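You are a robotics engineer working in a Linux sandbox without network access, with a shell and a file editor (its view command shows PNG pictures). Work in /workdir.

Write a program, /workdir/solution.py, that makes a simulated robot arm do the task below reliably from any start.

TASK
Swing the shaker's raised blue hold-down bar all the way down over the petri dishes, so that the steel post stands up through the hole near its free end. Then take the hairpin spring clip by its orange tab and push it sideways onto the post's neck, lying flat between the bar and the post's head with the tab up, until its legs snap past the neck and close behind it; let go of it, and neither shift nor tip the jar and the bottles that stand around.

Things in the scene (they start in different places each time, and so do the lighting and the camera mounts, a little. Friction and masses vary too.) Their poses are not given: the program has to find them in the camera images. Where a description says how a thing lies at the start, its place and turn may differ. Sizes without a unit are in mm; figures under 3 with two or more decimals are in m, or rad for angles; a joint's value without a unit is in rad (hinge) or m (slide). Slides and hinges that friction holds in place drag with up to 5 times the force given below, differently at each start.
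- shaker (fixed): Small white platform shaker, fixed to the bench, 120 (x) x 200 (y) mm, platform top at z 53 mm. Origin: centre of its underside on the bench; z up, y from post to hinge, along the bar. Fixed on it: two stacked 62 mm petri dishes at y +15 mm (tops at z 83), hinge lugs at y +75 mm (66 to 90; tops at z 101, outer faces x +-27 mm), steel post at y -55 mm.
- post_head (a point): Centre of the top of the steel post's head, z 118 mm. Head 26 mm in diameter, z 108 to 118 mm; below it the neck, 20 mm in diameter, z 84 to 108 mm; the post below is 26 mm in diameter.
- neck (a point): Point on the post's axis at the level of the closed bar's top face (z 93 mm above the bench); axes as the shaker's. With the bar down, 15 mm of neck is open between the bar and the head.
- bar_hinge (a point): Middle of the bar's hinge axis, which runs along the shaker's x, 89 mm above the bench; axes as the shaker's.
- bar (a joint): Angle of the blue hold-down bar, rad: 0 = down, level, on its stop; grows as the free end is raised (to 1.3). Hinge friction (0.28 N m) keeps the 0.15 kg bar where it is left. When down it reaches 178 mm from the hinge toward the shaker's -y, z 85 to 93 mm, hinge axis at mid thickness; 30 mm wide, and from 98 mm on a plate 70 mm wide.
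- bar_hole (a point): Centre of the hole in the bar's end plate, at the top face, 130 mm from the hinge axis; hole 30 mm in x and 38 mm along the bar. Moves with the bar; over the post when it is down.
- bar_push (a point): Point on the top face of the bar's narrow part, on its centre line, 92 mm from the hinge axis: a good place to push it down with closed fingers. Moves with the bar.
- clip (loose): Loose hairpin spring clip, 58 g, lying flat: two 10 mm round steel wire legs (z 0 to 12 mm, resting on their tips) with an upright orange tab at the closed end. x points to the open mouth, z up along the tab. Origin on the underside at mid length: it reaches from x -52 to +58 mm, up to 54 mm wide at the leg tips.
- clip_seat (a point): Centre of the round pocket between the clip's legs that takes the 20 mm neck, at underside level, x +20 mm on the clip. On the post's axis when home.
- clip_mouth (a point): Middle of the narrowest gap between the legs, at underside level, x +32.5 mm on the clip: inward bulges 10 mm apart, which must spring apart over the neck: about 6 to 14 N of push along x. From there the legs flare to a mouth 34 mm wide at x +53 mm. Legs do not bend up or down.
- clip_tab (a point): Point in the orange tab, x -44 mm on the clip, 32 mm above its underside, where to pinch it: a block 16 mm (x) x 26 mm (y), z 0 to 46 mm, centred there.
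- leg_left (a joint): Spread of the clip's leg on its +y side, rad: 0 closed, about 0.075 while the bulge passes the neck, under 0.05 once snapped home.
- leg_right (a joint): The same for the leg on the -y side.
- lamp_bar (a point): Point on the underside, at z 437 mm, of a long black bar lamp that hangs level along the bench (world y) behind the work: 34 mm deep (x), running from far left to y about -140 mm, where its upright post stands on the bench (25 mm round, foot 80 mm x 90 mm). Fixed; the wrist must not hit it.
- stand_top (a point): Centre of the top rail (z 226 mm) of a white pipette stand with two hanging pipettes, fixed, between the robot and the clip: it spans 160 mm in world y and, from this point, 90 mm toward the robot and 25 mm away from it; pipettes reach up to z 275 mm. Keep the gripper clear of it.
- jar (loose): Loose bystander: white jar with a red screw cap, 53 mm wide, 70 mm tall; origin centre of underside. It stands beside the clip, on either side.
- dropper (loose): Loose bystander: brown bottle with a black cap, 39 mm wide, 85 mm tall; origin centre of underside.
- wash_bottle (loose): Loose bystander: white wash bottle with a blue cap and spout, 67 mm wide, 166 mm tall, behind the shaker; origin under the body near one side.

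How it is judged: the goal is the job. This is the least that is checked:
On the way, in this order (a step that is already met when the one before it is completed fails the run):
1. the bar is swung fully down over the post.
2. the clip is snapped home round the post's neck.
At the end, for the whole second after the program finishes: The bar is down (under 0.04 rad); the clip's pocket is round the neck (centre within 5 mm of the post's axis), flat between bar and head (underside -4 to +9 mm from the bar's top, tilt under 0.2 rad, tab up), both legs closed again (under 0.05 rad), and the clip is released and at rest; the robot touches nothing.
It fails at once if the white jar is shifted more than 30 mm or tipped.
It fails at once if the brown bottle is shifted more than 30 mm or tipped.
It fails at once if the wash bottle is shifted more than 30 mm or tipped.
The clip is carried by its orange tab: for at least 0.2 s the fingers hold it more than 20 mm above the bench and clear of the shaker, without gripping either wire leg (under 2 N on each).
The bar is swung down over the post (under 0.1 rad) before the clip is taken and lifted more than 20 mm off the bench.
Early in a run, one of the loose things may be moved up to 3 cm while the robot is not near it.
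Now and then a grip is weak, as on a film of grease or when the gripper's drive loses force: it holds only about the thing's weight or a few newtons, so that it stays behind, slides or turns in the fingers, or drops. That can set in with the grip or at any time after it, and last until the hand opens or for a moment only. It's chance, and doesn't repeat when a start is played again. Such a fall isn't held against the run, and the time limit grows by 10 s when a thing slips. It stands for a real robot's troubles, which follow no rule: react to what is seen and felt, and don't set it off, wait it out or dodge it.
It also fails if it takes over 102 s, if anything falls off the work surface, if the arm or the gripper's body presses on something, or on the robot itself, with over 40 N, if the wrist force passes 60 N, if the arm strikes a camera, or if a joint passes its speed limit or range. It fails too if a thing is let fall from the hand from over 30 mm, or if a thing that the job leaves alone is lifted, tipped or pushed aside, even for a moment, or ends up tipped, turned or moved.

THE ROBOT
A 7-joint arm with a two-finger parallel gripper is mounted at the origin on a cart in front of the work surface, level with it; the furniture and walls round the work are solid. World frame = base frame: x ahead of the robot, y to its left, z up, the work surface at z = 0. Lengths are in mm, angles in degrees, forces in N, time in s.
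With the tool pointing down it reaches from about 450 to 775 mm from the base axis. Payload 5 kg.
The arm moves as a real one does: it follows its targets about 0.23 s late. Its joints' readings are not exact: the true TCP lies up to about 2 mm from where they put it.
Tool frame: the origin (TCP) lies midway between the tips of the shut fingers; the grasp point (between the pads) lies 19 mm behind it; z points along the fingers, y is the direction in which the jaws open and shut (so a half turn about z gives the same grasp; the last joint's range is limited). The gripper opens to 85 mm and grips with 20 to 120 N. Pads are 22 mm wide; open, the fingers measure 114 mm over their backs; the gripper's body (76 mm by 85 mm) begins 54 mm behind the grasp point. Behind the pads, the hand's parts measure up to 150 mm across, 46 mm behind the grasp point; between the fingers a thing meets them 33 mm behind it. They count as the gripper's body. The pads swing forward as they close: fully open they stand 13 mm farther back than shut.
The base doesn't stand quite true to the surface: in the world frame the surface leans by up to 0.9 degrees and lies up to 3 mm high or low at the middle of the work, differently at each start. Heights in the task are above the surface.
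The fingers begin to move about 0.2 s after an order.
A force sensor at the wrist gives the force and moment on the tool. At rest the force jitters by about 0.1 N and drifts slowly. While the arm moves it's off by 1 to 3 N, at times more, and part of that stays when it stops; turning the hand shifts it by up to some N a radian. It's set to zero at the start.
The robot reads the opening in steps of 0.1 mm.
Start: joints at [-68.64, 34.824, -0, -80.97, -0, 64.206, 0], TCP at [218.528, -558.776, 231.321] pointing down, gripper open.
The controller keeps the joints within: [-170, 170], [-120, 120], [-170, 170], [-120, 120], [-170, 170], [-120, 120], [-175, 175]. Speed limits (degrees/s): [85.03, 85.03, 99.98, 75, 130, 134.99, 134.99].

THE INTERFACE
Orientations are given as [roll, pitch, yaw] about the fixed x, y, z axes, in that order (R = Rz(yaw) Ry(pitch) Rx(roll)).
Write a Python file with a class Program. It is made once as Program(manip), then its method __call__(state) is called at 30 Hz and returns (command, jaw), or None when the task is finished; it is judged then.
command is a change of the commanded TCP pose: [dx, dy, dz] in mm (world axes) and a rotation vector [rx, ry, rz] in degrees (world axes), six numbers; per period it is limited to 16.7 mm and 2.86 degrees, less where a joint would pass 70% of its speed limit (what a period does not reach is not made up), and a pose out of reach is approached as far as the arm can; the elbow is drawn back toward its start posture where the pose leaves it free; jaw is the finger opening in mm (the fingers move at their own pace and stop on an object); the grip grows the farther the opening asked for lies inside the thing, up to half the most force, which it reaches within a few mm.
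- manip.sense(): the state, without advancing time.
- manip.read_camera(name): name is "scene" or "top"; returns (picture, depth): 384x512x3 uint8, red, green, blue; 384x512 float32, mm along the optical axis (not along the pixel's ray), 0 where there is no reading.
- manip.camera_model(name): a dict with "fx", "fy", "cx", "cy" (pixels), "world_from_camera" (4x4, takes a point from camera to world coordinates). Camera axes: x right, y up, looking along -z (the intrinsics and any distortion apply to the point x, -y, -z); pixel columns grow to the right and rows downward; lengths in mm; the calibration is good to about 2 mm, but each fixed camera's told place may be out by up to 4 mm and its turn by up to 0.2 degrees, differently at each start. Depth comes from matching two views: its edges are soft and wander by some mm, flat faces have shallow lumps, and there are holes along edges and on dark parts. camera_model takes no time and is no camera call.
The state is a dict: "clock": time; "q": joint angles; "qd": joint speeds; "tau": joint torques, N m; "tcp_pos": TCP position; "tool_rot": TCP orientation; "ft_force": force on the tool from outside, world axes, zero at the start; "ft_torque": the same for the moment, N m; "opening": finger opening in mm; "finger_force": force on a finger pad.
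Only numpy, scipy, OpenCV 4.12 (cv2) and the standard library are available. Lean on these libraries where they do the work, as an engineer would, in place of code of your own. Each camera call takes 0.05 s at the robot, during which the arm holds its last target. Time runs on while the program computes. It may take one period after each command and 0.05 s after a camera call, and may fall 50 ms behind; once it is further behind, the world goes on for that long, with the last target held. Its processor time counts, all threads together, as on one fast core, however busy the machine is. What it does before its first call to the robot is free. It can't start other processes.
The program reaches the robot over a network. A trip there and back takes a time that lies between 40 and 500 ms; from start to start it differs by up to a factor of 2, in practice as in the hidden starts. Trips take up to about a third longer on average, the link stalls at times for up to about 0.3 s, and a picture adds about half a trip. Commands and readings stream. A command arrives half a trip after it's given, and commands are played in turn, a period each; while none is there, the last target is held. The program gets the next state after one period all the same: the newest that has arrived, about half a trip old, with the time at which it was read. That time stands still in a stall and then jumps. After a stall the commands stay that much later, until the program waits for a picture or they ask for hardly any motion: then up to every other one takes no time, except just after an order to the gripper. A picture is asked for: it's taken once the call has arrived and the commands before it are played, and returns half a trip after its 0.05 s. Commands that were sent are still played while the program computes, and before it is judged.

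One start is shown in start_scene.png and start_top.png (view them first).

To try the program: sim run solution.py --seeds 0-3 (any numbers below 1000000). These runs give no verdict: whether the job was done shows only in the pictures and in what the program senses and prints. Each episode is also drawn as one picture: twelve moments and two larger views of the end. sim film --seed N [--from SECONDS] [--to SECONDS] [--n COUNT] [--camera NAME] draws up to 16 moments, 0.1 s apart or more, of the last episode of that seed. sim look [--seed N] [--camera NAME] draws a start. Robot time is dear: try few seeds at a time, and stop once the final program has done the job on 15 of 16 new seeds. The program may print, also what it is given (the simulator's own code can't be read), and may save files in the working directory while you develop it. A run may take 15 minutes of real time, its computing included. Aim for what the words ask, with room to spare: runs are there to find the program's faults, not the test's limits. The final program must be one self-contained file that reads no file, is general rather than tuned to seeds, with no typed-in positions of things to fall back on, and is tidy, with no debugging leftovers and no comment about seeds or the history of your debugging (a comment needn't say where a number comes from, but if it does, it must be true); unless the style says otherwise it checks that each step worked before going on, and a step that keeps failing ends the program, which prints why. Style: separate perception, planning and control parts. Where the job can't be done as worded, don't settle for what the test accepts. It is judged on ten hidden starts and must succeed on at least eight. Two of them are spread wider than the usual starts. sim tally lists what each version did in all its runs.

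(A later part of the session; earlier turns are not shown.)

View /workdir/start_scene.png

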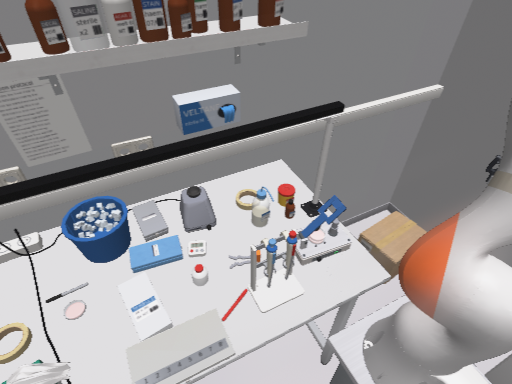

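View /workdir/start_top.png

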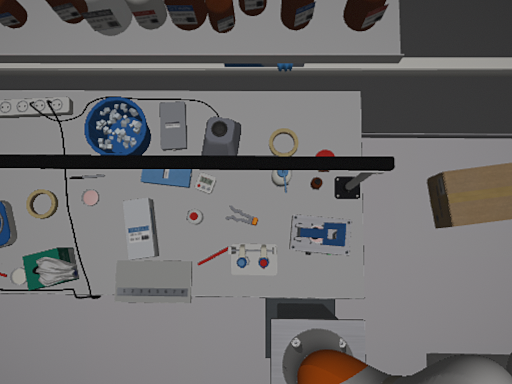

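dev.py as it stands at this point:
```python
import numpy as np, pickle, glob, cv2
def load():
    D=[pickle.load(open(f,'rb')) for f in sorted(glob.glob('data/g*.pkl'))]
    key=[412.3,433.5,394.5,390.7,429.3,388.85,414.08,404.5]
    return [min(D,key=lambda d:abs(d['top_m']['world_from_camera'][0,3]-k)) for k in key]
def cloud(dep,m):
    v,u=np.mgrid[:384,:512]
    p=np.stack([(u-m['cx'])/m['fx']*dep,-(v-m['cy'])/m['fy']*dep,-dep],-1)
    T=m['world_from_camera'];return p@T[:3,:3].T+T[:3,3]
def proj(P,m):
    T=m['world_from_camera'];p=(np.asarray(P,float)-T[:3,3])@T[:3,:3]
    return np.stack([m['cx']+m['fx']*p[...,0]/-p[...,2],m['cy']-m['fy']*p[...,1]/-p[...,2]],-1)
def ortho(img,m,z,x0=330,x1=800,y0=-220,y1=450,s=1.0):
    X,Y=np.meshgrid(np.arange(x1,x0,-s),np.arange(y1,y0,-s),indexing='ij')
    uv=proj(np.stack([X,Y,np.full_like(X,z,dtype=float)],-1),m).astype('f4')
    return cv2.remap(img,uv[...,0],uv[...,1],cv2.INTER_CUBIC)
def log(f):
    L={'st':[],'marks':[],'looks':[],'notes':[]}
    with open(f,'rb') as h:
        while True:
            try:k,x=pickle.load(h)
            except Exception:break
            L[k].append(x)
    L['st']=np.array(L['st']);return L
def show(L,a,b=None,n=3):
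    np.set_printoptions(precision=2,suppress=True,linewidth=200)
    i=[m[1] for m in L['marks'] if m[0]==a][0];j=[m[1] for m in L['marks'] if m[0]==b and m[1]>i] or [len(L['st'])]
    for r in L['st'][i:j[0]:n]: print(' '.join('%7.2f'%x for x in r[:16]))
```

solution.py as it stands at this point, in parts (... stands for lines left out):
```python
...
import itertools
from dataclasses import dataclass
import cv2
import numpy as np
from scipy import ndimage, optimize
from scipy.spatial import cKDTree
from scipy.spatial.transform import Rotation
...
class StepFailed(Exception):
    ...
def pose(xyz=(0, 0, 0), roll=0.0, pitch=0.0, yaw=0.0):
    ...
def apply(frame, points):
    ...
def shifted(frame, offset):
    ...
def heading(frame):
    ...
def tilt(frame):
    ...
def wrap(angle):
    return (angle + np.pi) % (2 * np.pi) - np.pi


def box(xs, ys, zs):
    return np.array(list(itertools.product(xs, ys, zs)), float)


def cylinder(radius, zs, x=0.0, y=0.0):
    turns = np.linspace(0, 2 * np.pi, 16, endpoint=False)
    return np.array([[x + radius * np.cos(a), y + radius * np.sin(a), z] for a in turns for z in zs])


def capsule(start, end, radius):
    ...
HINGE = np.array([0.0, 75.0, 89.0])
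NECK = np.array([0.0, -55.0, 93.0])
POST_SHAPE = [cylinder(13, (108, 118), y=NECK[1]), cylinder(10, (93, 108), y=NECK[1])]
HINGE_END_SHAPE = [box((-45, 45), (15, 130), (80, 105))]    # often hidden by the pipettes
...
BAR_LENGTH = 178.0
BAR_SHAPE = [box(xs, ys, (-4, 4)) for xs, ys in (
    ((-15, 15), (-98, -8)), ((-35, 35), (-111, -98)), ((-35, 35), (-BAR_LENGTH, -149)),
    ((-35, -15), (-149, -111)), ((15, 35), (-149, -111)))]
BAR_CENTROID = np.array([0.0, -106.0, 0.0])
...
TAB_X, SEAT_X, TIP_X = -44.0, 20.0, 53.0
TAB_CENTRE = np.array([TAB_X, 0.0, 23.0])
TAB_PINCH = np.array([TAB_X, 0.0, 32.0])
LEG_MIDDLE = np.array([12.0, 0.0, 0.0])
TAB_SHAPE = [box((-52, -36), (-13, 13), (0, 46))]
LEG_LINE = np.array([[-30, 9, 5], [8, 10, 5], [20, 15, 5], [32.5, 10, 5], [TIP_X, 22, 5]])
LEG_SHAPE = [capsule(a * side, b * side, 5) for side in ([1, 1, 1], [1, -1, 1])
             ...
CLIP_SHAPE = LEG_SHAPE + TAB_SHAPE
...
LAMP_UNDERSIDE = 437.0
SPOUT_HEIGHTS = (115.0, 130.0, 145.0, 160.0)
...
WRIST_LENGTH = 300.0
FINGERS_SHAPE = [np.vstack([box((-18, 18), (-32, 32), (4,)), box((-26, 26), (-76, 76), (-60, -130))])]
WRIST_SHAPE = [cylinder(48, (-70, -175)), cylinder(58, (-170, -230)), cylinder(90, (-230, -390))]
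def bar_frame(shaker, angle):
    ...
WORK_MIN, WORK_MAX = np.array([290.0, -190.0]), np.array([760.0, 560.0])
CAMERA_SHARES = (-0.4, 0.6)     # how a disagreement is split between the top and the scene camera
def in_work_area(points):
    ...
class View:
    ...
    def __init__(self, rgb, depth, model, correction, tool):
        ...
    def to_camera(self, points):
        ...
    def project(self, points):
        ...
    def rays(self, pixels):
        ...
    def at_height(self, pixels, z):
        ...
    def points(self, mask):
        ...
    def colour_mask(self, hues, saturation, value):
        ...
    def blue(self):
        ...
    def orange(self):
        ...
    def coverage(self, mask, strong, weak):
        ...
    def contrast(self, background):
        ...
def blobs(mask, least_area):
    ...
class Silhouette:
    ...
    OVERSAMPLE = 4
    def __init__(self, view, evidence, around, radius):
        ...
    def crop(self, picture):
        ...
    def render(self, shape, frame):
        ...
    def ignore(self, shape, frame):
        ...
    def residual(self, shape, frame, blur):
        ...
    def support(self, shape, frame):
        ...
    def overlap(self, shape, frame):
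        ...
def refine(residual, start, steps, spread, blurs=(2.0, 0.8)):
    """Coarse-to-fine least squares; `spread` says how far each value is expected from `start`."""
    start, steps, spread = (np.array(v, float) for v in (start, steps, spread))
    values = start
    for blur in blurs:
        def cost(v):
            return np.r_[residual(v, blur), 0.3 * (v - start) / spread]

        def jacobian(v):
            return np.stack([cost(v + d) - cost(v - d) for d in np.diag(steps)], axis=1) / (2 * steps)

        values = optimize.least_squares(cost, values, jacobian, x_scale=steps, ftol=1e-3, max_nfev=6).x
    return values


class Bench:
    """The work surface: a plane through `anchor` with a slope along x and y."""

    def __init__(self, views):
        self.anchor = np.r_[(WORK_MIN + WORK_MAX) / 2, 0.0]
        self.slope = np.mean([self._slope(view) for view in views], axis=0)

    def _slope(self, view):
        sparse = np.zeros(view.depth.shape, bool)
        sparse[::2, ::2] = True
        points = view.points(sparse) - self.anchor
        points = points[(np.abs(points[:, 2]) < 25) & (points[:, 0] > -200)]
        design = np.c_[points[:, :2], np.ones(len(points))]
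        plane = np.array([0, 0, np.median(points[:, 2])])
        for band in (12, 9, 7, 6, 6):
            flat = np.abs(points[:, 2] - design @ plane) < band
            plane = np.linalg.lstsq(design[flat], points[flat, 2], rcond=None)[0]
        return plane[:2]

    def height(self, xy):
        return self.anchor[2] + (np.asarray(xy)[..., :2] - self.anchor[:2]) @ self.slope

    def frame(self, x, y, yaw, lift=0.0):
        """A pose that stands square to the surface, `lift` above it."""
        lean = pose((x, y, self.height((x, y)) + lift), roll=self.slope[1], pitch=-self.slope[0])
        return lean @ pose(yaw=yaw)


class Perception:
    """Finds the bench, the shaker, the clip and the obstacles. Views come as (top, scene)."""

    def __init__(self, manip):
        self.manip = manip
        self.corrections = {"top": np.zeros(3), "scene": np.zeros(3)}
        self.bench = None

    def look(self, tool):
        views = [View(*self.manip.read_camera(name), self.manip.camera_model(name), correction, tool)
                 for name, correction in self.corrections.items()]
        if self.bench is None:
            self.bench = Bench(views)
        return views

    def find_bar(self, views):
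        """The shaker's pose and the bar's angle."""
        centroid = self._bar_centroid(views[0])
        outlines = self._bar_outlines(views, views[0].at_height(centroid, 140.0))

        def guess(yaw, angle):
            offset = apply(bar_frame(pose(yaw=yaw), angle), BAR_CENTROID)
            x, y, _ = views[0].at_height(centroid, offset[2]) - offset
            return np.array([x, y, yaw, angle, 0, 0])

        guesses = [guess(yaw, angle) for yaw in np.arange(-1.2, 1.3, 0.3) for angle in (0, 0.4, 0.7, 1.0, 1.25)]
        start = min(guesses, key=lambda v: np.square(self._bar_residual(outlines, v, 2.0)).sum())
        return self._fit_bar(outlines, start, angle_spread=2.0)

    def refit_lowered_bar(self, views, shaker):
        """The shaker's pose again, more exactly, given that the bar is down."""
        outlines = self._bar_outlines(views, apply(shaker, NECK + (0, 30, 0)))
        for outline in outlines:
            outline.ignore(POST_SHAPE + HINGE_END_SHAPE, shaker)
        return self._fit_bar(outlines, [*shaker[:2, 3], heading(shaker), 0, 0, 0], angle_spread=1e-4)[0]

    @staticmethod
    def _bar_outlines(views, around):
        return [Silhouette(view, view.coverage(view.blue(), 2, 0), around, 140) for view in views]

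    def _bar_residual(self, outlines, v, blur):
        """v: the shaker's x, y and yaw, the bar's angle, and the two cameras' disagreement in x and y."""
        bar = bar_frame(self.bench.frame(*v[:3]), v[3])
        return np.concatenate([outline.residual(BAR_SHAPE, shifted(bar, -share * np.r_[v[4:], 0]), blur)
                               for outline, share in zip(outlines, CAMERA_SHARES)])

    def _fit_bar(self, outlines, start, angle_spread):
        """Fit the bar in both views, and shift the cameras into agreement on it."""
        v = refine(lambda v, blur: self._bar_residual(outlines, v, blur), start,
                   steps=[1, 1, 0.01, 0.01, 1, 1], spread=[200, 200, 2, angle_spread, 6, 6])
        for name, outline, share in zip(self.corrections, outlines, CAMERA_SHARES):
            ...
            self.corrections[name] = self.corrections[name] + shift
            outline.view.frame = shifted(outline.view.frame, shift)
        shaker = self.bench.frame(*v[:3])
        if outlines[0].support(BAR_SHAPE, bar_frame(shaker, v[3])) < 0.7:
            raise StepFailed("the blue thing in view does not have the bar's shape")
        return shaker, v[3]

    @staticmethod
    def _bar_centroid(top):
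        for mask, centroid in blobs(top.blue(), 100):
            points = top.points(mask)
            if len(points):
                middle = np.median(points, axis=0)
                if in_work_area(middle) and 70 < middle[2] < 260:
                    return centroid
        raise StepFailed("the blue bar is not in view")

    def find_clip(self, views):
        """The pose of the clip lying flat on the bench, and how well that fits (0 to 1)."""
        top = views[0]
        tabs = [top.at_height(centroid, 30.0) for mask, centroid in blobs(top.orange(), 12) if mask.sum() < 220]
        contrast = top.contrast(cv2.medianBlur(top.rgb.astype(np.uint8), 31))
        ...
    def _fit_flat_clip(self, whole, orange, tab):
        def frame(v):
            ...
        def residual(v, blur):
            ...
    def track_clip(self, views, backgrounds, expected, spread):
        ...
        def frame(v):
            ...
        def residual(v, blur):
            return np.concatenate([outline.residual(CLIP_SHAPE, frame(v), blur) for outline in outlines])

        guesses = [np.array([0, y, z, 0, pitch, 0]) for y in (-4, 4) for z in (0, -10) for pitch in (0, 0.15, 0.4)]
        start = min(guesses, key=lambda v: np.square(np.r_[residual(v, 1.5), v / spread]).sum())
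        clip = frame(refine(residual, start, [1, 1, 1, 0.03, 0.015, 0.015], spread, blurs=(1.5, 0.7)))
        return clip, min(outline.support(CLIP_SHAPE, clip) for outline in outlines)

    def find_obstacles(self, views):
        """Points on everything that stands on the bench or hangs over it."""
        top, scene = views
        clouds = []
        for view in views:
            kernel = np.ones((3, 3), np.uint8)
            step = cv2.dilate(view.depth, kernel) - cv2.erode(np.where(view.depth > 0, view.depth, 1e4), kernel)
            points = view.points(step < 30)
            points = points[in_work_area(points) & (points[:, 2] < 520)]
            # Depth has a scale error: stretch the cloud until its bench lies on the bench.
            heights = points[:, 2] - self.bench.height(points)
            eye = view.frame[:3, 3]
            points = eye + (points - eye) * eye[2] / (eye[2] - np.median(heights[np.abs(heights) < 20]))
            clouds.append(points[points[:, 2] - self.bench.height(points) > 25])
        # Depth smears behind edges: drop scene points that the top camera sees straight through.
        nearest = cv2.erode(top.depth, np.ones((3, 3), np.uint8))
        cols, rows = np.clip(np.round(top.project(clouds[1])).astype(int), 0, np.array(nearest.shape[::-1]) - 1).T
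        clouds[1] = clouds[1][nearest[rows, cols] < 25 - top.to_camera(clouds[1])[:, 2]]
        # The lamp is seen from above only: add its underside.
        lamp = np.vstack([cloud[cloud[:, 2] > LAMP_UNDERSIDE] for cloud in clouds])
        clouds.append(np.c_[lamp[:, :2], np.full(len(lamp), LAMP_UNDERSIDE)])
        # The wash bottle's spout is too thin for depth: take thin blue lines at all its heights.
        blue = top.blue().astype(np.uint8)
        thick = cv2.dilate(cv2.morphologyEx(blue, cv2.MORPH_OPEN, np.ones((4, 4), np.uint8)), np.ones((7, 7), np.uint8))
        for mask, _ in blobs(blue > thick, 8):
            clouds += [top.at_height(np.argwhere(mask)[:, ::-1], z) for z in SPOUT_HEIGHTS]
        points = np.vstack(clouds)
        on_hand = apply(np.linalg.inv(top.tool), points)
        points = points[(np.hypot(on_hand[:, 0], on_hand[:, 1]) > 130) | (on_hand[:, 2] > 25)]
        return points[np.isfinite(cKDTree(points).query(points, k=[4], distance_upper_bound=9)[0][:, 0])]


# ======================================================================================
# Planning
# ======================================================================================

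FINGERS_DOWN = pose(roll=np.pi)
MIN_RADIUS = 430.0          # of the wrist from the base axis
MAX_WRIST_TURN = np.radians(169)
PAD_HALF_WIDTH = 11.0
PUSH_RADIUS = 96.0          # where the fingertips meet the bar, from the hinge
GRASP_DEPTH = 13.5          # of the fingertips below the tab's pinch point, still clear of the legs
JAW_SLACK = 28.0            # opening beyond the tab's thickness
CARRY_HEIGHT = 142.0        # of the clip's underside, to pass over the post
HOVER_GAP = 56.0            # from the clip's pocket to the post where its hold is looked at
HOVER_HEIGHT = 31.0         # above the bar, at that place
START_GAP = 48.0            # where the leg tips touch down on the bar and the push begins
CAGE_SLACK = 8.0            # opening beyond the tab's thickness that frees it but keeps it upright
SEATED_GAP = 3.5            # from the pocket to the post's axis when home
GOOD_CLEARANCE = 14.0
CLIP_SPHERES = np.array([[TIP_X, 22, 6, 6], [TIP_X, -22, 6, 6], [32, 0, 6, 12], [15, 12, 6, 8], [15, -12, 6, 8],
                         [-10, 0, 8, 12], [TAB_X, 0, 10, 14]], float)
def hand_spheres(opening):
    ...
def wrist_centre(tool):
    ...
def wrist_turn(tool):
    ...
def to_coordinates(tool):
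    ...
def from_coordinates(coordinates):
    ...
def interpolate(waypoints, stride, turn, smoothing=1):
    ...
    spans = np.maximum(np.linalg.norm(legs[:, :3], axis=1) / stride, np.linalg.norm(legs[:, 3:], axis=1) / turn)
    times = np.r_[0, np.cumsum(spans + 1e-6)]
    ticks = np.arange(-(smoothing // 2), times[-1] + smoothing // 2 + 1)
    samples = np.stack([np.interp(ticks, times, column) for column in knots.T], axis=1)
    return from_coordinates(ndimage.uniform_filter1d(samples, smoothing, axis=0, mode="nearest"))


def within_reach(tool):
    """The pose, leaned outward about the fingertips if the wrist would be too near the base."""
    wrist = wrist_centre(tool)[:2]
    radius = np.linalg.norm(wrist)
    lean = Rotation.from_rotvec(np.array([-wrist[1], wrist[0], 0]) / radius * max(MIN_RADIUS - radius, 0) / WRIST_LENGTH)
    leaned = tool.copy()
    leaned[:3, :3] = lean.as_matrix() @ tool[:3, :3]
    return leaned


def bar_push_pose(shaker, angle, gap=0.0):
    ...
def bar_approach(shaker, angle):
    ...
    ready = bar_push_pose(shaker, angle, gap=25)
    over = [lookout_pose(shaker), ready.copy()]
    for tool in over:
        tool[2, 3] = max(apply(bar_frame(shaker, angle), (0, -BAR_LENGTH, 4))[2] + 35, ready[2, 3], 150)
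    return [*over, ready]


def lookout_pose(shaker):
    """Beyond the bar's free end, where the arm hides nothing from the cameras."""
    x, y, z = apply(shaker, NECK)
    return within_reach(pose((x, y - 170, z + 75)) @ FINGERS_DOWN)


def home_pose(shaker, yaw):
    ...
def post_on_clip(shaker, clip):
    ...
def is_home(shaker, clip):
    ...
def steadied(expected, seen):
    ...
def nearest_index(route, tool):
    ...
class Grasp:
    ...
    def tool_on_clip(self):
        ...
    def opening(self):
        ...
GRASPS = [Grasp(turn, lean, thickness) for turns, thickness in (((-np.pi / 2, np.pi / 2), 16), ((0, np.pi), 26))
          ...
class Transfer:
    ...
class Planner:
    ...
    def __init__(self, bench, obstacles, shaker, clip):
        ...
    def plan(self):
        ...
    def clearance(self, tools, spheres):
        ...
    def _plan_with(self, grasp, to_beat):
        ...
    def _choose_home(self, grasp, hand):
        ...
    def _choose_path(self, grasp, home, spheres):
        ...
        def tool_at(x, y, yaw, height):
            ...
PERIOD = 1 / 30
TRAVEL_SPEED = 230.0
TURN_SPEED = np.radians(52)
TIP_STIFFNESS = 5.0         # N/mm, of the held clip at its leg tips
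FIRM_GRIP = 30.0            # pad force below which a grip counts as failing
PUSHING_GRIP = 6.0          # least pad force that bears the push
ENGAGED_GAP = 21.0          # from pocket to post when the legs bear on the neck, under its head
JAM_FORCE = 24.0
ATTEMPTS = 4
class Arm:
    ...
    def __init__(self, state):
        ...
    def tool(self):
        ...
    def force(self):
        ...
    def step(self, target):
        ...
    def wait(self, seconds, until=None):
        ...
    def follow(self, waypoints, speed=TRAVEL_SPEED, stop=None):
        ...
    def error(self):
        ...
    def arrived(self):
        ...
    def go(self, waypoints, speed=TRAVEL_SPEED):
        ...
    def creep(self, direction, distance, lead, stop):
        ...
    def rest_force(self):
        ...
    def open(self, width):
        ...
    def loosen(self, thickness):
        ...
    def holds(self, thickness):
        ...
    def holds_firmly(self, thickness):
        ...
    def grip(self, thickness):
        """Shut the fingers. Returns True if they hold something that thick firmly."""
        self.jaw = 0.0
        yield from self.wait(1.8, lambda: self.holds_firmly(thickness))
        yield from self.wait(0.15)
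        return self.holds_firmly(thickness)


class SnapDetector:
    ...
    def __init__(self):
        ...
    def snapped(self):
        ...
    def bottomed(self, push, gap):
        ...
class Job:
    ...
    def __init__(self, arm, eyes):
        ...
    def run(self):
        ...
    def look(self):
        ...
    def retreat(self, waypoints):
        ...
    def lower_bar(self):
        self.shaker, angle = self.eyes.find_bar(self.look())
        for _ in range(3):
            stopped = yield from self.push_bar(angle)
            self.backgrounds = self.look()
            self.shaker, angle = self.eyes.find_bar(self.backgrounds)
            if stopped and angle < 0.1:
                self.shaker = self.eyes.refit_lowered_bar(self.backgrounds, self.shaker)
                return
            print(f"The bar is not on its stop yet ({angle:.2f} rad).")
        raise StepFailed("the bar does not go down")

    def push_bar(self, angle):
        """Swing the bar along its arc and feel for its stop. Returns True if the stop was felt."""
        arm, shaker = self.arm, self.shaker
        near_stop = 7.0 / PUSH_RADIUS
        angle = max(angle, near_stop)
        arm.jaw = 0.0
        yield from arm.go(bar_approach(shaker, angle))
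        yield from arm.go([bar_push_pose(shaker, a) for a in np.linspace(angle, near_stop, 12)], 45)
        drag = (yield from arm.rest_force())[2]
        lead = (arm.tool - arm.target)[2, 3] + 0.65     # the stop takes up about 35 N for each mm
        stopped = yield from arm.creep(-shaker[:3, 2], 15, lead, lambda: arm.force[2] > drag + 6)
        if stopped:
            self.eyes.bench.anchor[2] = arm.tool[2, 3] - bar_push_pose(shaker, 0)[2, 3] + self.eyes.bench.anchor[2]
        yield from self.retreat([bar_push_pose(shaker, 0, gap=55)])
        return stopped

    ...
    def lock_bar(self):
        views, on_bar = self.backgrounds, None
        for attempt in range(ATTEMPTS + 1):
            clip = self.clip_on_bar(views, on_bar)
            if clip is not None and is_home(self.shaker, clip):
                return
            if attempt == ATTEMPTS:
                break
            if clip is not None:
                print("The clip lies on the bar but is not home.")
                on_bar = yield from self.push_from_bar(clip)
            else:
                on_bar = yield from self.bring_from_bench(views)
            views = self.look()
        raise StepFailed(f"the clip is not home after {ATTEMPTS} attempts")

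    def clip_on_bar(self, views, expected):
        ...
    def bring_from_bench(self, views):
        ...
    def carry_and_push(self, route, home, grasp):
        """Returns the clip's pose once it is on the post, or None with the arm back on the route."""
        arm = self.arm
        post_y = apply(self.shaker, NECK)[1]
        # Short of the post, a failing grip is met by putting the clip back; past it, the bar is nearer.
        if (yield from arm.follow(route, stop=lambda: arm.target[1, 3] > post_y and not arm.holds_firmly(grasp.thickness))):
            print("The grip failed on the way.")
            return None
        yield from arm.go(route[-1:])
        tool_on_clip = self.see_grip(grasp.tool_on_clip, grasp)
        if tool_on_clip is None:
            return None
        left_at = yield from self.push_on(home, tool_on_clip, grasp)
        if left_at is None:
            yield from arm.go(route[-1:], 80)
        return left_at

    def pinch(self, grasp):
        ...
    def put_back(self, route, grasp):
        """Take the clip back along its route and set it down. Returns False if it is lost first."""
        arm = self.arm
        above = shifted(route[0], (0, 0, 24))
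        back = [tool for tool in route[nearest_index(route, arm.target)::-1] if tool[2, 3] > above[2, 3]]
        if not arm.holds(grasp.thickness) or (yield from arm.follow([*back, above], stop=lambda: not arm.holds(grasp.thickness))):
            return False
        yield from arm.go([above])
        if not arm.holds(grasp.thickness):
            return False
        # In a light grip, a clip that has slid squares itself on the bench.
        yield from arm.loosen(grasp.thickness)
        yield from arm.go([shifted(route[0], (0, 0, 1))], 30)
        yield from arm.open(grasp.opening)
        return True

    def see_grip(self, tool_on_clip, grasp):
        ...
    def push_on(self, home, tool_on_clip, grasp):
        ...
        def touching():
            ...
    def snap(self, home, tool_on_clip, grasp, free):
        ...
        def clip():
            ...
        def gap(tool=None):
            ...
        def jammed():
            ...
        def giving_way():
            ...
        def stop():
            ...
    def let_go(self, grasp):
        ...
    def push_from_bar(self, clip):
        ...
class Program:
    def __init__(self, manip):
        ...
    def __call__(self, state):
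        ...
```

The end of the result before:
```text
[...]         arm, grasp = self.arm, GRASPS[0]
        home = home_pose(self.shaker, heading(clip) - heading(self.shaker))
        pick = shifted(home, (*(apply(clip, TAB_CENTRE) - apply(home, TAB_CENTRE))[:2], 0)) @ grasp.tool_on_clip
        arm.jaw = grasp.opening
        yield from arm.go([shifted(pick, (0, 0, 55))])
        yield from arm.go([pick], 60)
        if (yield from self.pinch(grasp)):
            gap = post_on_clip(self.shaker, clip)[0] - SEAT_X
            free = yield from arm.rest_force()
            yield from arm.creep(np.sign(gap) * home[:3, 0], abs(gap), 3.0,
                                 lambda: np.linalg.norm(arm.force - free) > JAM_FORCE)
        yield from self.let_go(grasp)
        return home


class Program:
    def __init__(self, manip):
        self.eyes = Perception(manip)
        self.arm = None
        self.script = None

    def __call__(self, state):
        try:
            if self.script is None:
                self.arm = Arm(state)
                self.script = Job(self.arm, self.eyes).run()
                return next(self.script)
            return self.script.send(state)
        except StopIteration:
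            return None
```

```bash
cd /workdir; python3 - <<'E'
s=open('solution.py').read()
def rep(a,b):
    global s
    assert s.count(a)==1,(a,s.count(a)); s=s.replace(a,b)
rep("def cylinder(radius, zs, x=0.0, y=0.0):","def cylinder(radius, zs, y=0.0):")
rep("[[x + radius * np.cos(a)","[[radius * np.cos(a)")
rep("    def find_obstacles(",'''    @staticmethod
    def find_lamp_front(views):
        """The x of the lamp's face that is turned to the robot."""
        points = np.vstack([view.points(view.depth > 0) for view in views])
        lamp = points[in_work_area(points) & (np.abs(points[:, 2] - LAMP_UNDERSIDE - 20) < 25)]
        if len(lamp) < 100:
            raise StepFailed("the lamp is not in view")
        return np.percentile(lamp[:, 0], 3)

    def find_obstacles(''')
a=s.index("def within_reach");b=s.index("def lookout_pose")
s=s[:a]+'''def with_wrist_moved(tool, offset):
    """The pose leaned about the fingertips so that the wrist moves by a horizontal offset."""
    lean = Rotation.from_rotvec(np.array([-offset[1], offset[0], 0]) / WRIST_LENGTH)
    leaned = tool.copy()
    leaned[:3, :3] = lean.as_matrix() @ tool[:3, :3]
    return leaned


def within_reach(tool):
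    """The pose, leaned outward if the wrist would be too near the base."""
    wrist = wrist_centre(tool)[:2]
    return with_wrist_moved(tool, wrist * max(MIN_RADIUS / np.linalg.norm(wrist) - 1, 0))


@dataclass
class BarSwing:
    """Tool poses that push the bar down with shut fingers."""
    shaker: np.ndarray
    lamp_front: float

    def tool(self, angle, gap=0.0):
        """The fingers' front edge `gap` off the bar's top, the hand leaning clear of a steep bar and the lamp."""
        contact = apply(bar_frame(np.eye(4), angle), (0, -PUSH_RADIUS, 4 + gap))
        edge = self.shaker @ pose(contact, roll=-max(angle - 0.8, 0.0))
        tool = edge @ pose((0, PAD_HALF_WIDTH, 0), yaw=-np.pi / 2) @ FINGERS_DOWN
        room = self.lamp_front - LAMP_MARGIN - wrist_centre(tool)[0]
        return within_reach(with_wrist_moved(tool, (min(room, 0), 0)))

    def approach(self, angle):
        """Waypoints over the raised bar's free end to just off its top face."""
        ready = self.tool(angle, gap=25)
        bar_end = apply(bar_frame(self.shaker, angle), (0, -BAR_LENGTH, 4))
        over = [lookout_pose(self.shaker), ready.copy()]
        for tool in over:
            tool[2, 3] = max(bar_end[2] + 35, tool[2, 3])
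        return [*over, ready]

    def arc(self, start, end):
        return [self.tool(angle) for angle in np.linspace(start, end, 12)]


'''+s[b:]
rep("            tool[2, 3] = max(bar_end[2] + 35, tool[2, 3])","            tool[2, 3] = max(bar_end[2] + 35, ready[2, 3], CARRY_HEIGHT)")
rep("PAD_HALF_WIDTH = 11.0\n","LAMP_MARGIN = 100.0         # from the wrist's centre to the lamp\nPAD_HALF_WIDTH = 11.0\n")
rep("""        self.shaker, angle = self.eyes.find_bar(self.look())
""","""        views = self.look()
        self.shaker, angle = self.eyes.find_bar(views)
        lamp_front = self.eyes.find_lamp_front(views)
""")
rep("self.push_bar(angle)","self.push_bar(BarSwing(self.shaker, lamp_front), angle)")
rep("def push_bar(self, angle):","def push_bar(self, swing, angle):")
rep("        arm, shaker = self.arm, self.shaker\n","        arm = self.arm\n")
rep("bar_approach(shaker, angle))","swing.approach(angle))")
rep("[bar_push_pose(shaker, a) for a in np.linspace(angle, near_stop, 12)]","swing.arc(angle, near_stop)")
rep("arm.creep(-shaker[:3, 2]","arm.creep(-self.shaker[:3, 2]")
rep("            self.eyes.bench.anchor[2] = arm.tool[2, 3] - bar_push_pose(shaker, 0)[2, 3] + self.eyes.bench.anchor[2]","            # The stop's height is known, so touching it also tells the bench's height.\n            self.eyes.bench.anchor[2] += (arm.tool - swing.tool(0))[2, 3]")
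rep("bar_push_pose(shaker, 0, gap=55)","swing.tool(0, gap=55)")
rep("""        yield from self.wait(1.8, lambda: self.holds_firmly(thickness))
        yield from self.wait(0.15)
        return self.holds_firmly(thickness)
""","""        yield from self.wait(2.0, lambda: self.holds(thickness) and self.state["finger_force"] > 1)
        return (yield from self.wait(0.4, lambda: self.holds_firmly(thickness)))
""")
rep("""        # Short of the post, a failing grip is met by putting the clip back; past it, the bar is nearer.
        if (yield from arm.follow(route, stop=lambda: arm.target[1, 3] > post_y and not arm.holds_firmly(grasp.thickness))):
""","""
        def turn_back():
            # Short of the post, a failing grip is met by putting the clip back; past it, the bar is nearer.
            return arm.target[1, 3] > post_y and not arm.holds_firmly(grasp.thickness)

        if (yield from arm.follow(route, stop=turn_back)):
""")
rep("""        if not arm.holds(grasp.thickness) or (yield from arm.follow([*back, above], stop=lambda: not arm.holds(grasp.thickness))):
""","""        if (yield from arm.follow([*back, above], stop=lambda: not arm.holds(grasp.thickness))):
""")
rep("""        if (yield from arm.follow([*back""","""        if (yield from arm.follow([*back""")
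open('solution.py','w').write(s)
E
awk 'length>120{print FILENAME": "FNR}' solution.py
cat > t7.py <<'E'
from dev import load
from solution import *
np.set_printoptions(precision=1,suppress=True)
class M:
    def __init__(s,d):s.d=d
    def read_camera(s,n):return s.d[n][0]
    def camera_model(s,n):return s.d[n+'_m']
for d in load():
    P=Perception(M(d));V=P.look(np.eye(4));s,a=P.find_bar(V);l=P.find_lamp_front(V)
    print(l.round(),round(a,2),[wrist_centre(t) for t in BarSwing(s,l).approach(a)], wrist_centre(BarSwing(shifted(s,(40,0,0)),l).tool(1.2)), wrist_centre(BarSwing(shifted(s,(-40,0,0)),l).tool(0)))
E
python3 t7.py; sim run solution.py --seeds 100-107
```

```text
585.0 0.86 [array([ 450. , -232.6,  558.8]), array([485. ,  44.6, 558.5]), array([485. ,  44.6, 478.1])] [490.2 148.7 452. ] [429.4 -23.1 391. ]
591.0 0.58 [array([ 466. , -174.4,  525.7]), array([462.8,  71.2, 525.7]), array([462.8,  71.2, 466.7])] [487.2 219.5 453.1] [428.1  39.9 393.4]
589.0 0.74 [array([ 434.1, -225.9,  543.5]), array([456.2,  25.8, 543.5]), array([456.2,  25.8, 472.9])] [491.8 157.8 452.9] [429.6 -17.1 389.4]
577.0 0.42 [array([ 436.9, -237.5,  497.9]), array([434.7,  -3.4, 497.9]), array([434.7,  -3.4, 452.7])] [477.1 157.2 450.7] [429.2 -25.4 389.7]
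585.0 0.74 [array([ 466.7, -211.3,  548.3]), array([484.8,  46.2, 548.2]), array([484.8,  46.2, 475.8])] [491.5 177.2 450.3] [442.1   2.9 394. ]
581.0 0.4 [array([ 468.2, -189.8,  494. ]), array([479.2,  38.8, 494. ]), array([479.2,  38.8, 451.3])] [485.6 198.4 449.8] [436.   21.  391.1]
583.0 0.95 [array([ 458.2, -228.5,  571.1]), array([483.4,  91.9, 567.8]), array([483.4,  91.9, 479.2])] [487.5 163.7 451.5] [429.7 -14.9 393. ]
578.0 0.56 [array([ 454.4, -183.7,  518.4]), array([467.5,  55. , 518.4]), array([467.5,  55. , 462.5])] [482.2 202.8 450.8] [429.1  27.1 390.6]
seed 100: ran (46.49 s, 0.66 s of it while the program computed)
  peaks (forces smoothed over 0.04 s; joint_speed as a share of its limit): {'wrist_N': 26.99, 'joint_speed': 0.52}
  printed:
    Done: the bar is down and the clip is home.
seed 101: ran (47.75 s, 0.51 s of it while the program computed)
  peaks (forces smoothed over 0.04 s; joint_speed as a share of its limit): {'wrist_N': 35.22, 'joint_speed': 0.49}
  printed:
    Done: the bar is down and the clip is home.
seed 102: ran (43.89 s, 0.48 s of it while the program computed)
  peaks (forces smoothed over 0.04 s; joint_speed as a share of its limit): {'wrist_N': 34.37, 'joint_speed': 0.5}
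  printed:
    Done: the bar is down and the clip is home.
seed 103: ran (45.31 s, 0.51 s of it while the program computed)
  peaks (forces smoothed over 0.04 s; joint_speed as a share of its limit): {'wrist_N': 37.23, 'joint_speed': 0.56}
  printed:
    Done: the bar is down and the clip is home.
seed 104: ran (51.21 s, 0.58 s of it while the program computed)
  peaks (forces smoothed over 0.04 s; joint_speed as a share of its limit): {'wrist_N': 34.6, 'joint_speed': 0.47}
  printed:
    Done: the bar is down and the clip is home.
seed 105: ran (44.23 s, 0.56 s of it while the program computed)
  peaks (forces smoothed over 0.04 s; joint_speed as a share of its limit): {'wrist_N': 32.18, 'joint_speed': 0.5}
  printed:
    Done: the bar is down and the clip is home.
seed 106: ran (60.45 s, 1.19 s of it while the program computed)
  peaks (forces smoothed over 0.04 s; joint_speed as a share of its limit): {'wrist_N': 26.83, 'joint_speed': 0.54}
  printed:
    Done: the bar is down and the clip is home.
seed 107: ran (50.6 s, 0.73 s of it while the program computed)
  peaks (forces smoothed over 0.04 s; joint_speed as a share of its limit): {'wrist_N': 35.15, 'joint_speed': 0.5}
  printed:
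    Done: the bar is down and the clip is home.
seed 100 drawn, picture: /workdir/pics/film_44_100.png
seed 101 drawn, picture: /workdir/pics/film_44_101.png
seed 102 drawn, picture: /workdir/pics/film_44_102.png
seed 103 drawn, picture: /workdir/pics/film_44_103.png
seed 104 drawn, picture: /workdir/pics/film_44_104.png
seed 105 drawn, picture: /workdir/pics/film_44_105.png
seed 106 drawn, picture: /workdir/pics/film_44_106.png
seed 107 drawn, picture: /workdir/pics/film_44_107.png
8 run
```

```bash
cd /workdir; sim run solution.py --seeds 108-115; sim tally solution.py; python3 -c "
import cv2,glob
T=[]
for s in range(100,116):
    im=cv2.imread(sorted(glob.glob('pics/film_*_%d.png'%s))[-1])
    a=im[675+170:675+340,170:470];b=im[675+170:675+340,600+180:600+480]
    t=cv2.resize(cv2.hconcat([a,b]),None,fx=1.5,fy=1.5,interpolation=cv2.INTER_CUBIC);cv2.putText(t,str(s),(5,20),0,.7,(0,255,255),2);T.append(t)
cv2.imwrite('z.png',cv2.vconcat([cv2.hconcat(T[i:i+2]) for i in range(0,16,2)]))"
```

View /workdir/z.png

```text
seed 108: ran (76.97 s, 0.64 s of it while the program computed)
  peaks (forces smoothed over 0.04 s; joint_speed as a share of its limit): {'wrist_N': 32.69, 'joint_speed': 0.54}
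  printed:
    The grip failed on the way.
    Done: the bar is down and the clip is home.
seed 109: ran (49.05 s, 0.63 s of it while the program computed)
  peaks (forces smoothed over 0.04 s; joint_speed as a share of its limit): {'wrist_N': 31.96, 'joint_speed': 0.51}
  printed:
    Done: the bar is down and the clip is home.
seed 110: ran (45.87 s, 0.61 s of it while the program computed)
  peaks (forces smoothed over 0.04 s; joint_speed as a share of its limit): {'wrist_N': 35.75, 'joint_speed': 0.48}
  printed:
    Done: the bar is down and the clip is home.
seed 111: ran (49.77 s, 0.47 s of it while the program computed)
  peaks (forces smoothed over 0.04 s; joint_speed as a share of its limit): {'wrist_N': 33.75, 'joint_speed': 0.53}
  printed:
    Done: the bar is down and the clip is home.
seed 112: ran (54.41 s, 0.44 s of it while the program computed)
  peaks (forces smoothed over 0.04 s; joint_speed as a share of its limit): {'wrist_N': 36.5, 'joint_speed': 0.49}
  printed:
    The grip failed on the way.
    Done: the bar is down and the clip is home.
seed 113: ran (71.98 s, 0.69 s of it while the program computed)
  peaks (forces smoothed over 0.04 s; joint_speed as a share of its limit): {'wrist_N': 34.67, 'joint_speed': 0.5}
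  printed:
    The grip failed on the way.
    Done: the bar is down and the clip is home.
seed 114: ran (45.37 s, 0.65 s of it while the program computed)
  peaks (forces smoothed over 0.04 s; joint_speed as a share of its limit): {'wrist_N': 33.94, 'joint_speed': 0.51}
  printed:
    Done: the bar is down and the clip is home.
seed 115: ran (51.28 s, 0.69 s of it while the program computed)
  peaks (forces smoothed over 0.04 s; joint_speed as a share of its limit): {'wrist_N': 32.27, 'joint_speed': 0.48}
  printed:
    Done: the bar is down and the clip is home.
seed 108 drawn, picture: /workdir/pics/film_52_108.png
seed 109 drawn, picture: /workdir/pics/film_52_109.png
seed 110 drawn, picture: /workdir/pics/film_52_110.png
seed 111 drawn, picture: /workdir/pics/film_52_111.png
seed 112 drawn, picture: /workdir/pics/film_52_112.png
seed 113 drawn, picture: /workdir/pics/film_52_113.png
seed 114 drawn, picture: /workdir/pics/film_52_114.png
seed 115 drawn, picture: /workdir/pics/film_52_115.png
8 run
version 1, grab.py: 8 runs, on seeds 0-7; peak wrist force 0 N, highest fall 0 mm, largest shift of a thing to be left alone 0 mm
version 2, trial.py: 2 runs, on seeds 0-1; peak wrist force 61 N, highest fall 0 mm, largest shift of a thing to be left alone 0 mm
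version 3, trial.py: 1 runs, on seeds 0; peak wrist force 41 N, highest fall 0 mm, largest shift of a thing to be left alone 0 mm
version 4, trial.py: 3 runs, on seeds 0-2; peak wrist force 43 N, highest fall 0 mm, largest shift of a thing to be left alone 0 mm
version 5, trial.py: 4 runs, on seeds 3-6; peak wrist force 37 N, highest fall 0 mm, largest shift of a thing to be left alone 0 mm
version 6, trial.py: 8 runs, on seeds 7-14; peak wrist force 60 N, highest fall 0 mm, largest shift of a thing to be left alone 0 mm
version 7, trial.py: 8 runs, on seeds 0-7; peak wrist force 63 N, highest fall 805 mm, largest shift of a thing to be left alone 0 mm
version 8, trial.py: 2 runs, on seeds 0-1; peak wrist force 33 N, highest fall 0 mm, largest shift of a thing to be left alone 0 mm
version 9, solution.py as it stands: 16 runs, on seeds 100-115; peak wrist force 37 N, highest fall 0 mm, largest shift of a thing to be left alone 1 mm
```

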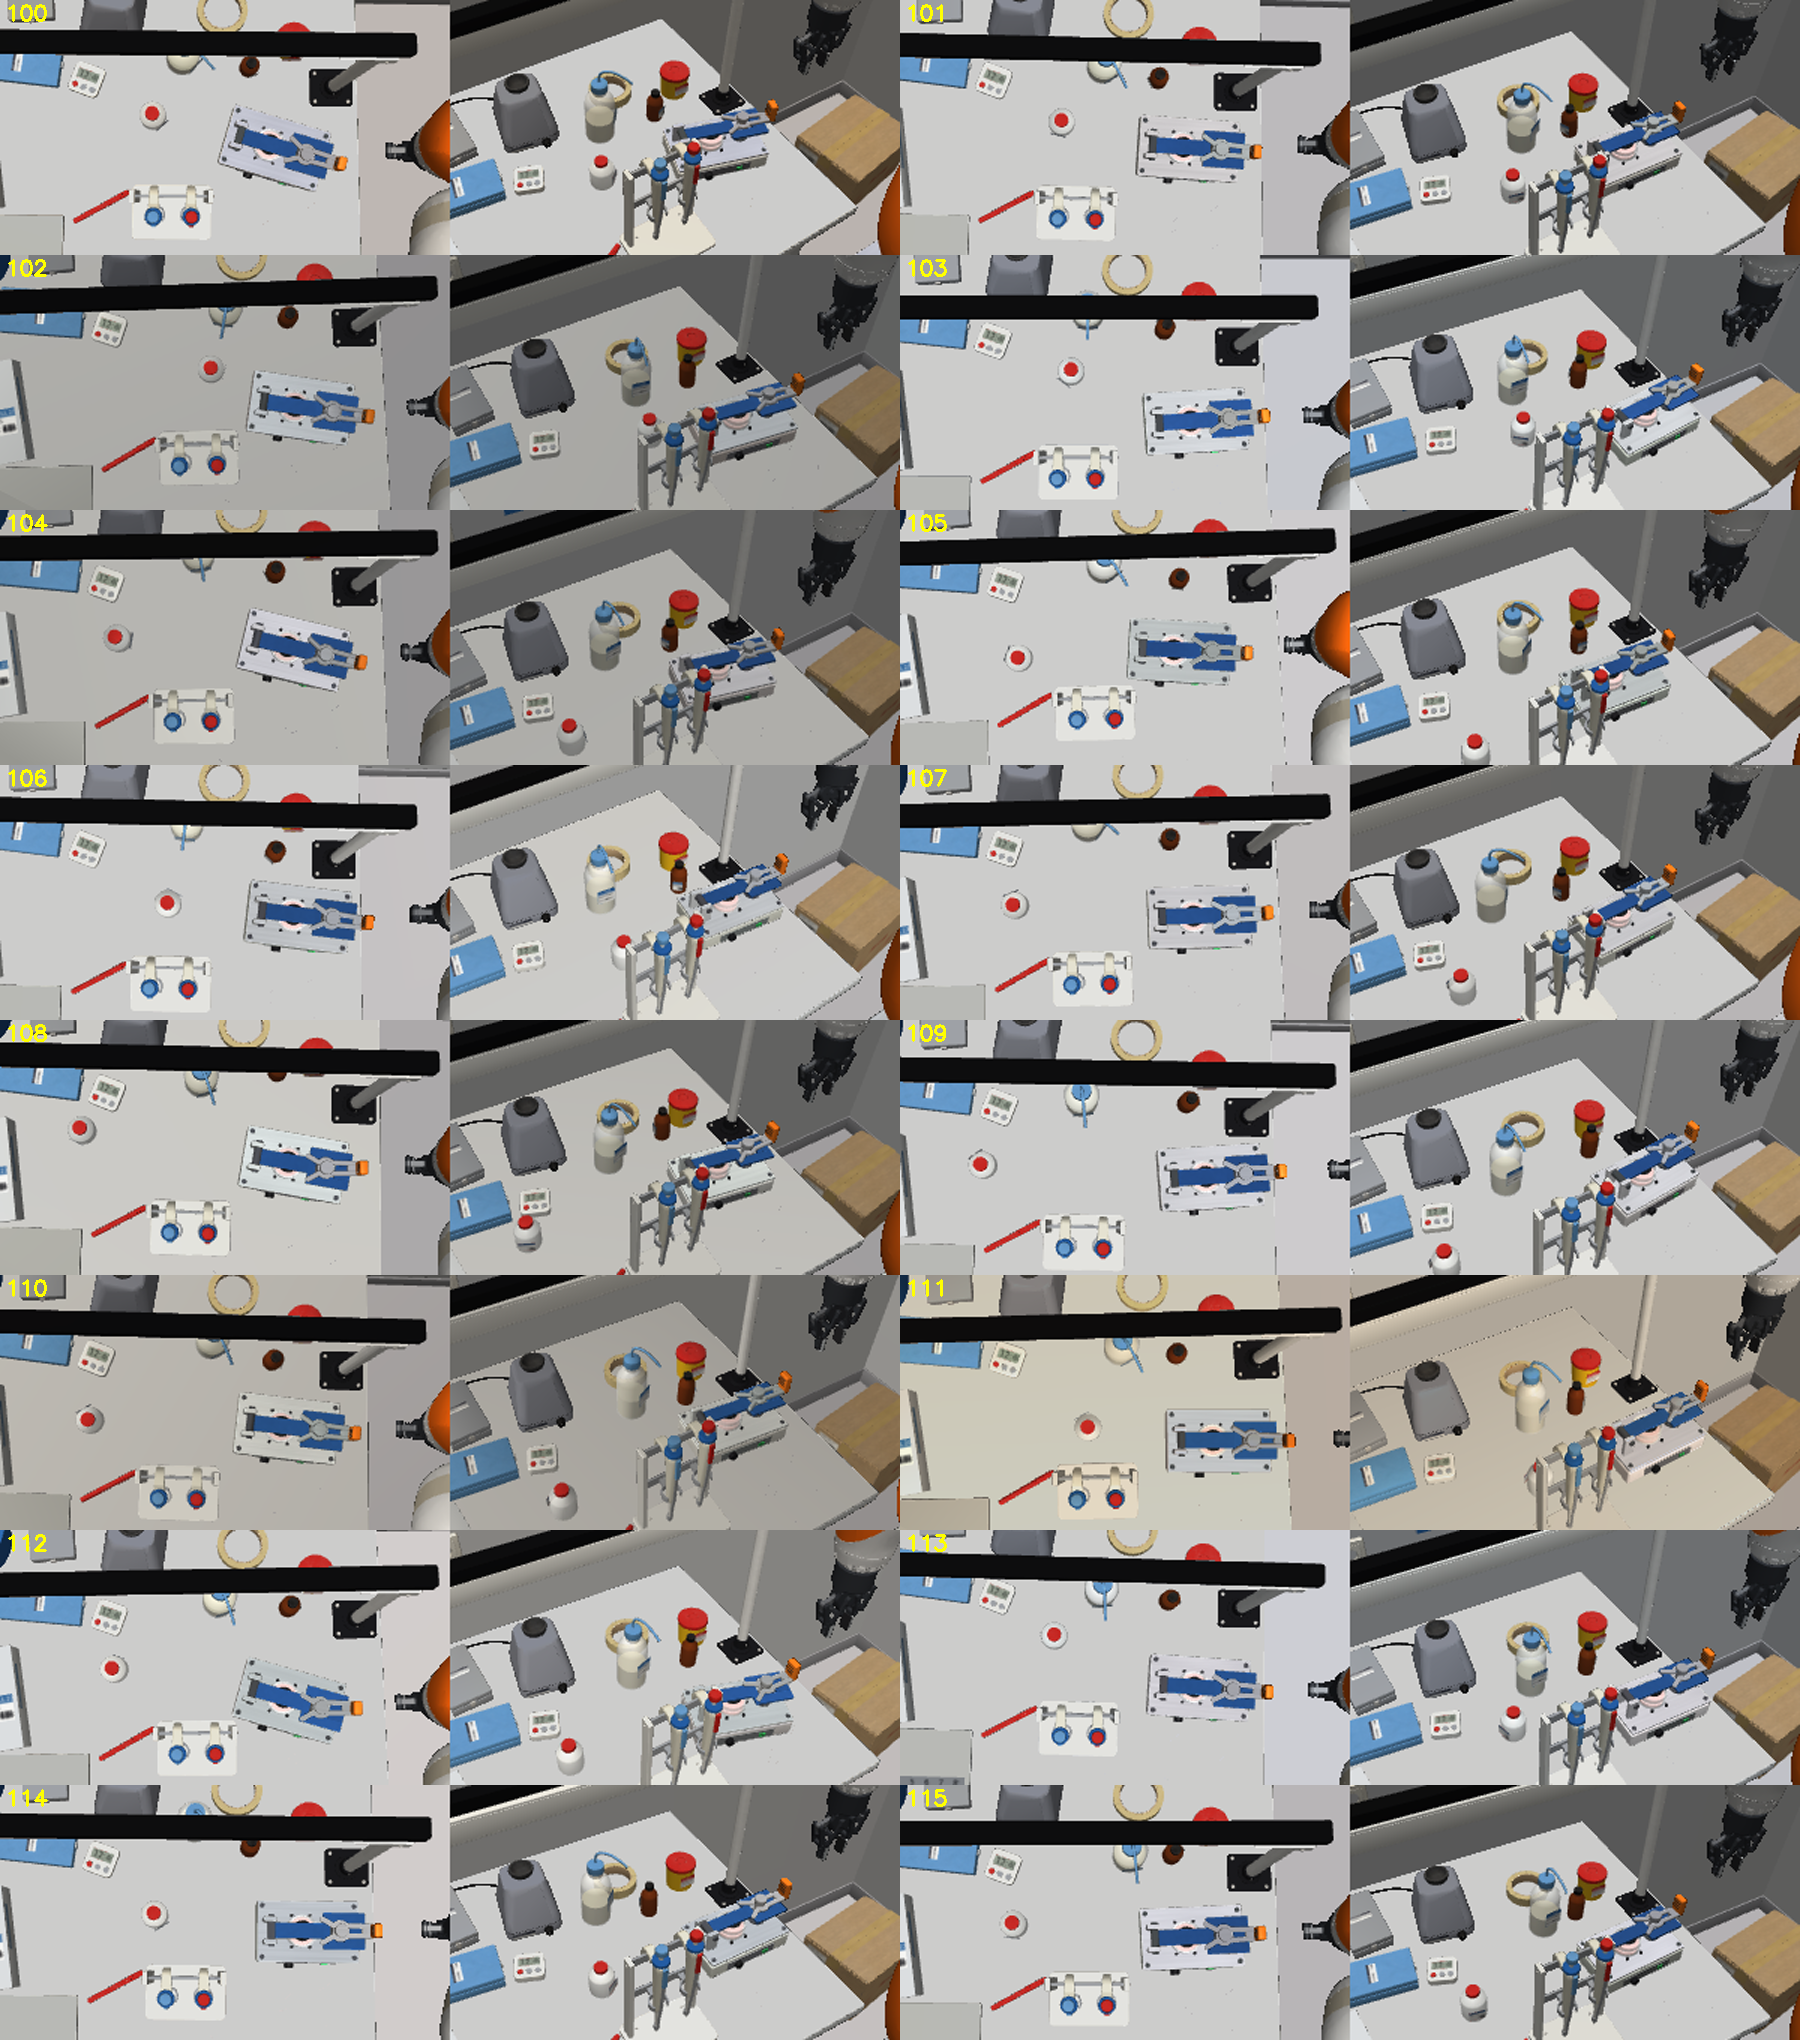

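```bash
cd /workdir; sim film --seed 106 --from 12 --to 60 --n 2 --camera top; python3 -c "
import cv2,glob,os
f=max(glob.glob('pics/part*'),key=os.path.getmtime);print(f,cv2.imread(f).shape)"
```

```text
picture: /workdir/pics/part_1_106.png
pics/part_1_106.png (450, 1200, 3)
```

```bash
cd /workdir; cat > shift.py <<'E'
import cv2,glob,os,subprocess,numpy as np,sys,re
from concurrent.futures import ThreadPoolExecutor
def one(s):
    out=''
    for cam in ('top','scene'):
        o=subprocess.run(f'sim film --seed {s} --from 0 --to 200 --n 2 --camera {cam}',shell=True,capture_output=True,text=True).stdout
        im=cv2.imread(re.search(r'/workdir/\S+png',o).group());a,b=im[:,:600].astype(float),im[:,600:].astype(float)
        d=np.abs(a-b).max(2)
        r=(slice(150,330),slice(160,440)) if cam=='top' else (slice(185,365),slice(190,470))
        t=np.maximum(np.repeat(np.clip(d*8,0,255)[...,None],3,2)*[0,1,1],b*.4)[r].astype('u1').copy();cv2.putText(t,str(s),(2,14),0,.5,(255,255,255))
        out=t if cam=='top' else cv2.hconcat([out,t])
    return out
T=[one(s) for s in range(100,116)]
cv2.imwrite('z.png',cv2.vconcat([cv2.hconcat(T[i:i+3]+[T[0]*0]*(3-len(T[i:i+3]))) for i in range(0,16,3)]))
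E
python3 shift.py
```

View /workdir/z.png

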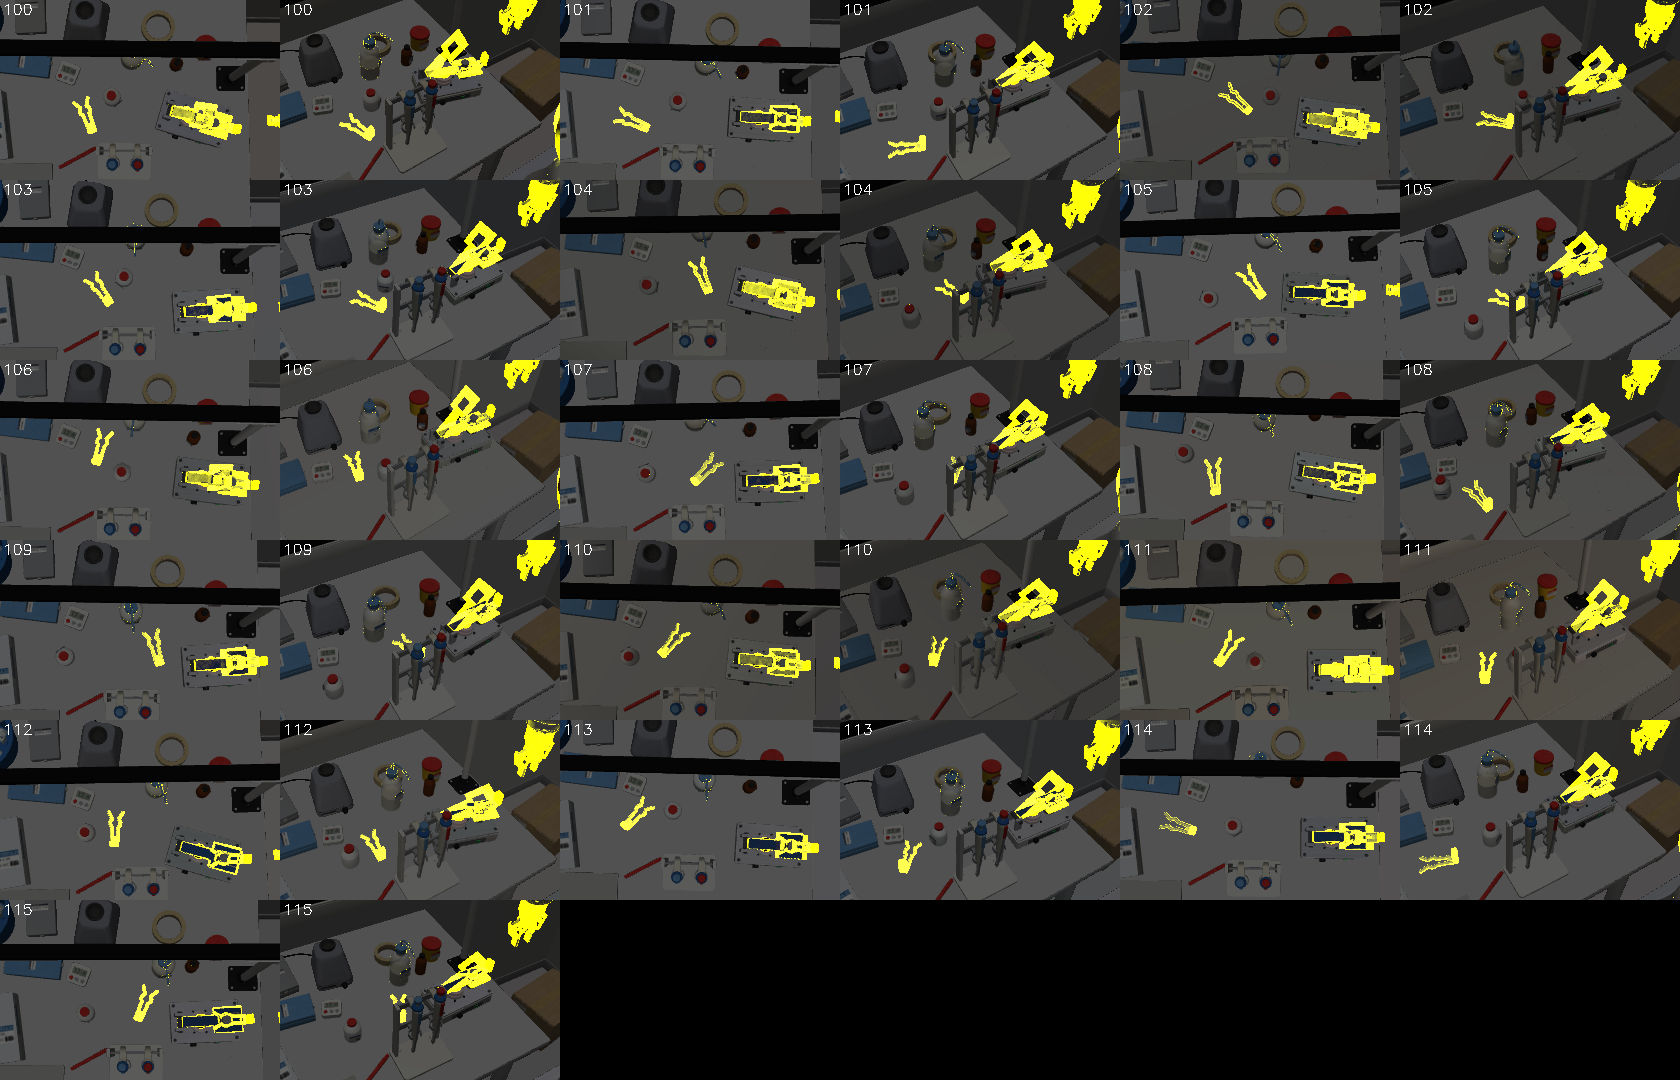

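```bash
cd /workdir; cat > shift2.py <<'E'
import cv2,subprocess,numpy as np,re
def fr(s,a,b):
    o=subprocess.run(f'sim film --seed {s} --from {a} --to {b} --n 2 --camera scene',shell=True,capture_output=True,text=True).stdout
    im=cv2.imread(re.search(r'/workdir/\S+png',o).group()).astype(float);d=np.abs(im[:,:600]-im[:,600:]).max(2)
    return int((d[212:275,265:335]>8).sum())
for s in (108,109,115,113): print(s,'changed px on wash bottle: 0-2 s',fr(s,0,2),' 0-15 s',fr(s,0,15),' whole run',fr(s,0,200))
E
python3 shift2.py; grep -n -i -E "DBG|mark\(|seed|open\(['\"]" solution.py; wc -l solution.py
```

```text
108 changed px on wash bottle: 0-2 s 59  0-15 s 59  whole run 59
109 changed px on wash bottle: 0-2 s 23  0-15 s 23  whole run 23
115 changed px on wash bottle: 0-2 s 29  0-15 s 29  whole run 28
113 changed px on wash bottle: 0-2 s 36  0-15 s 36  whole run 36
1092 solution.py
```

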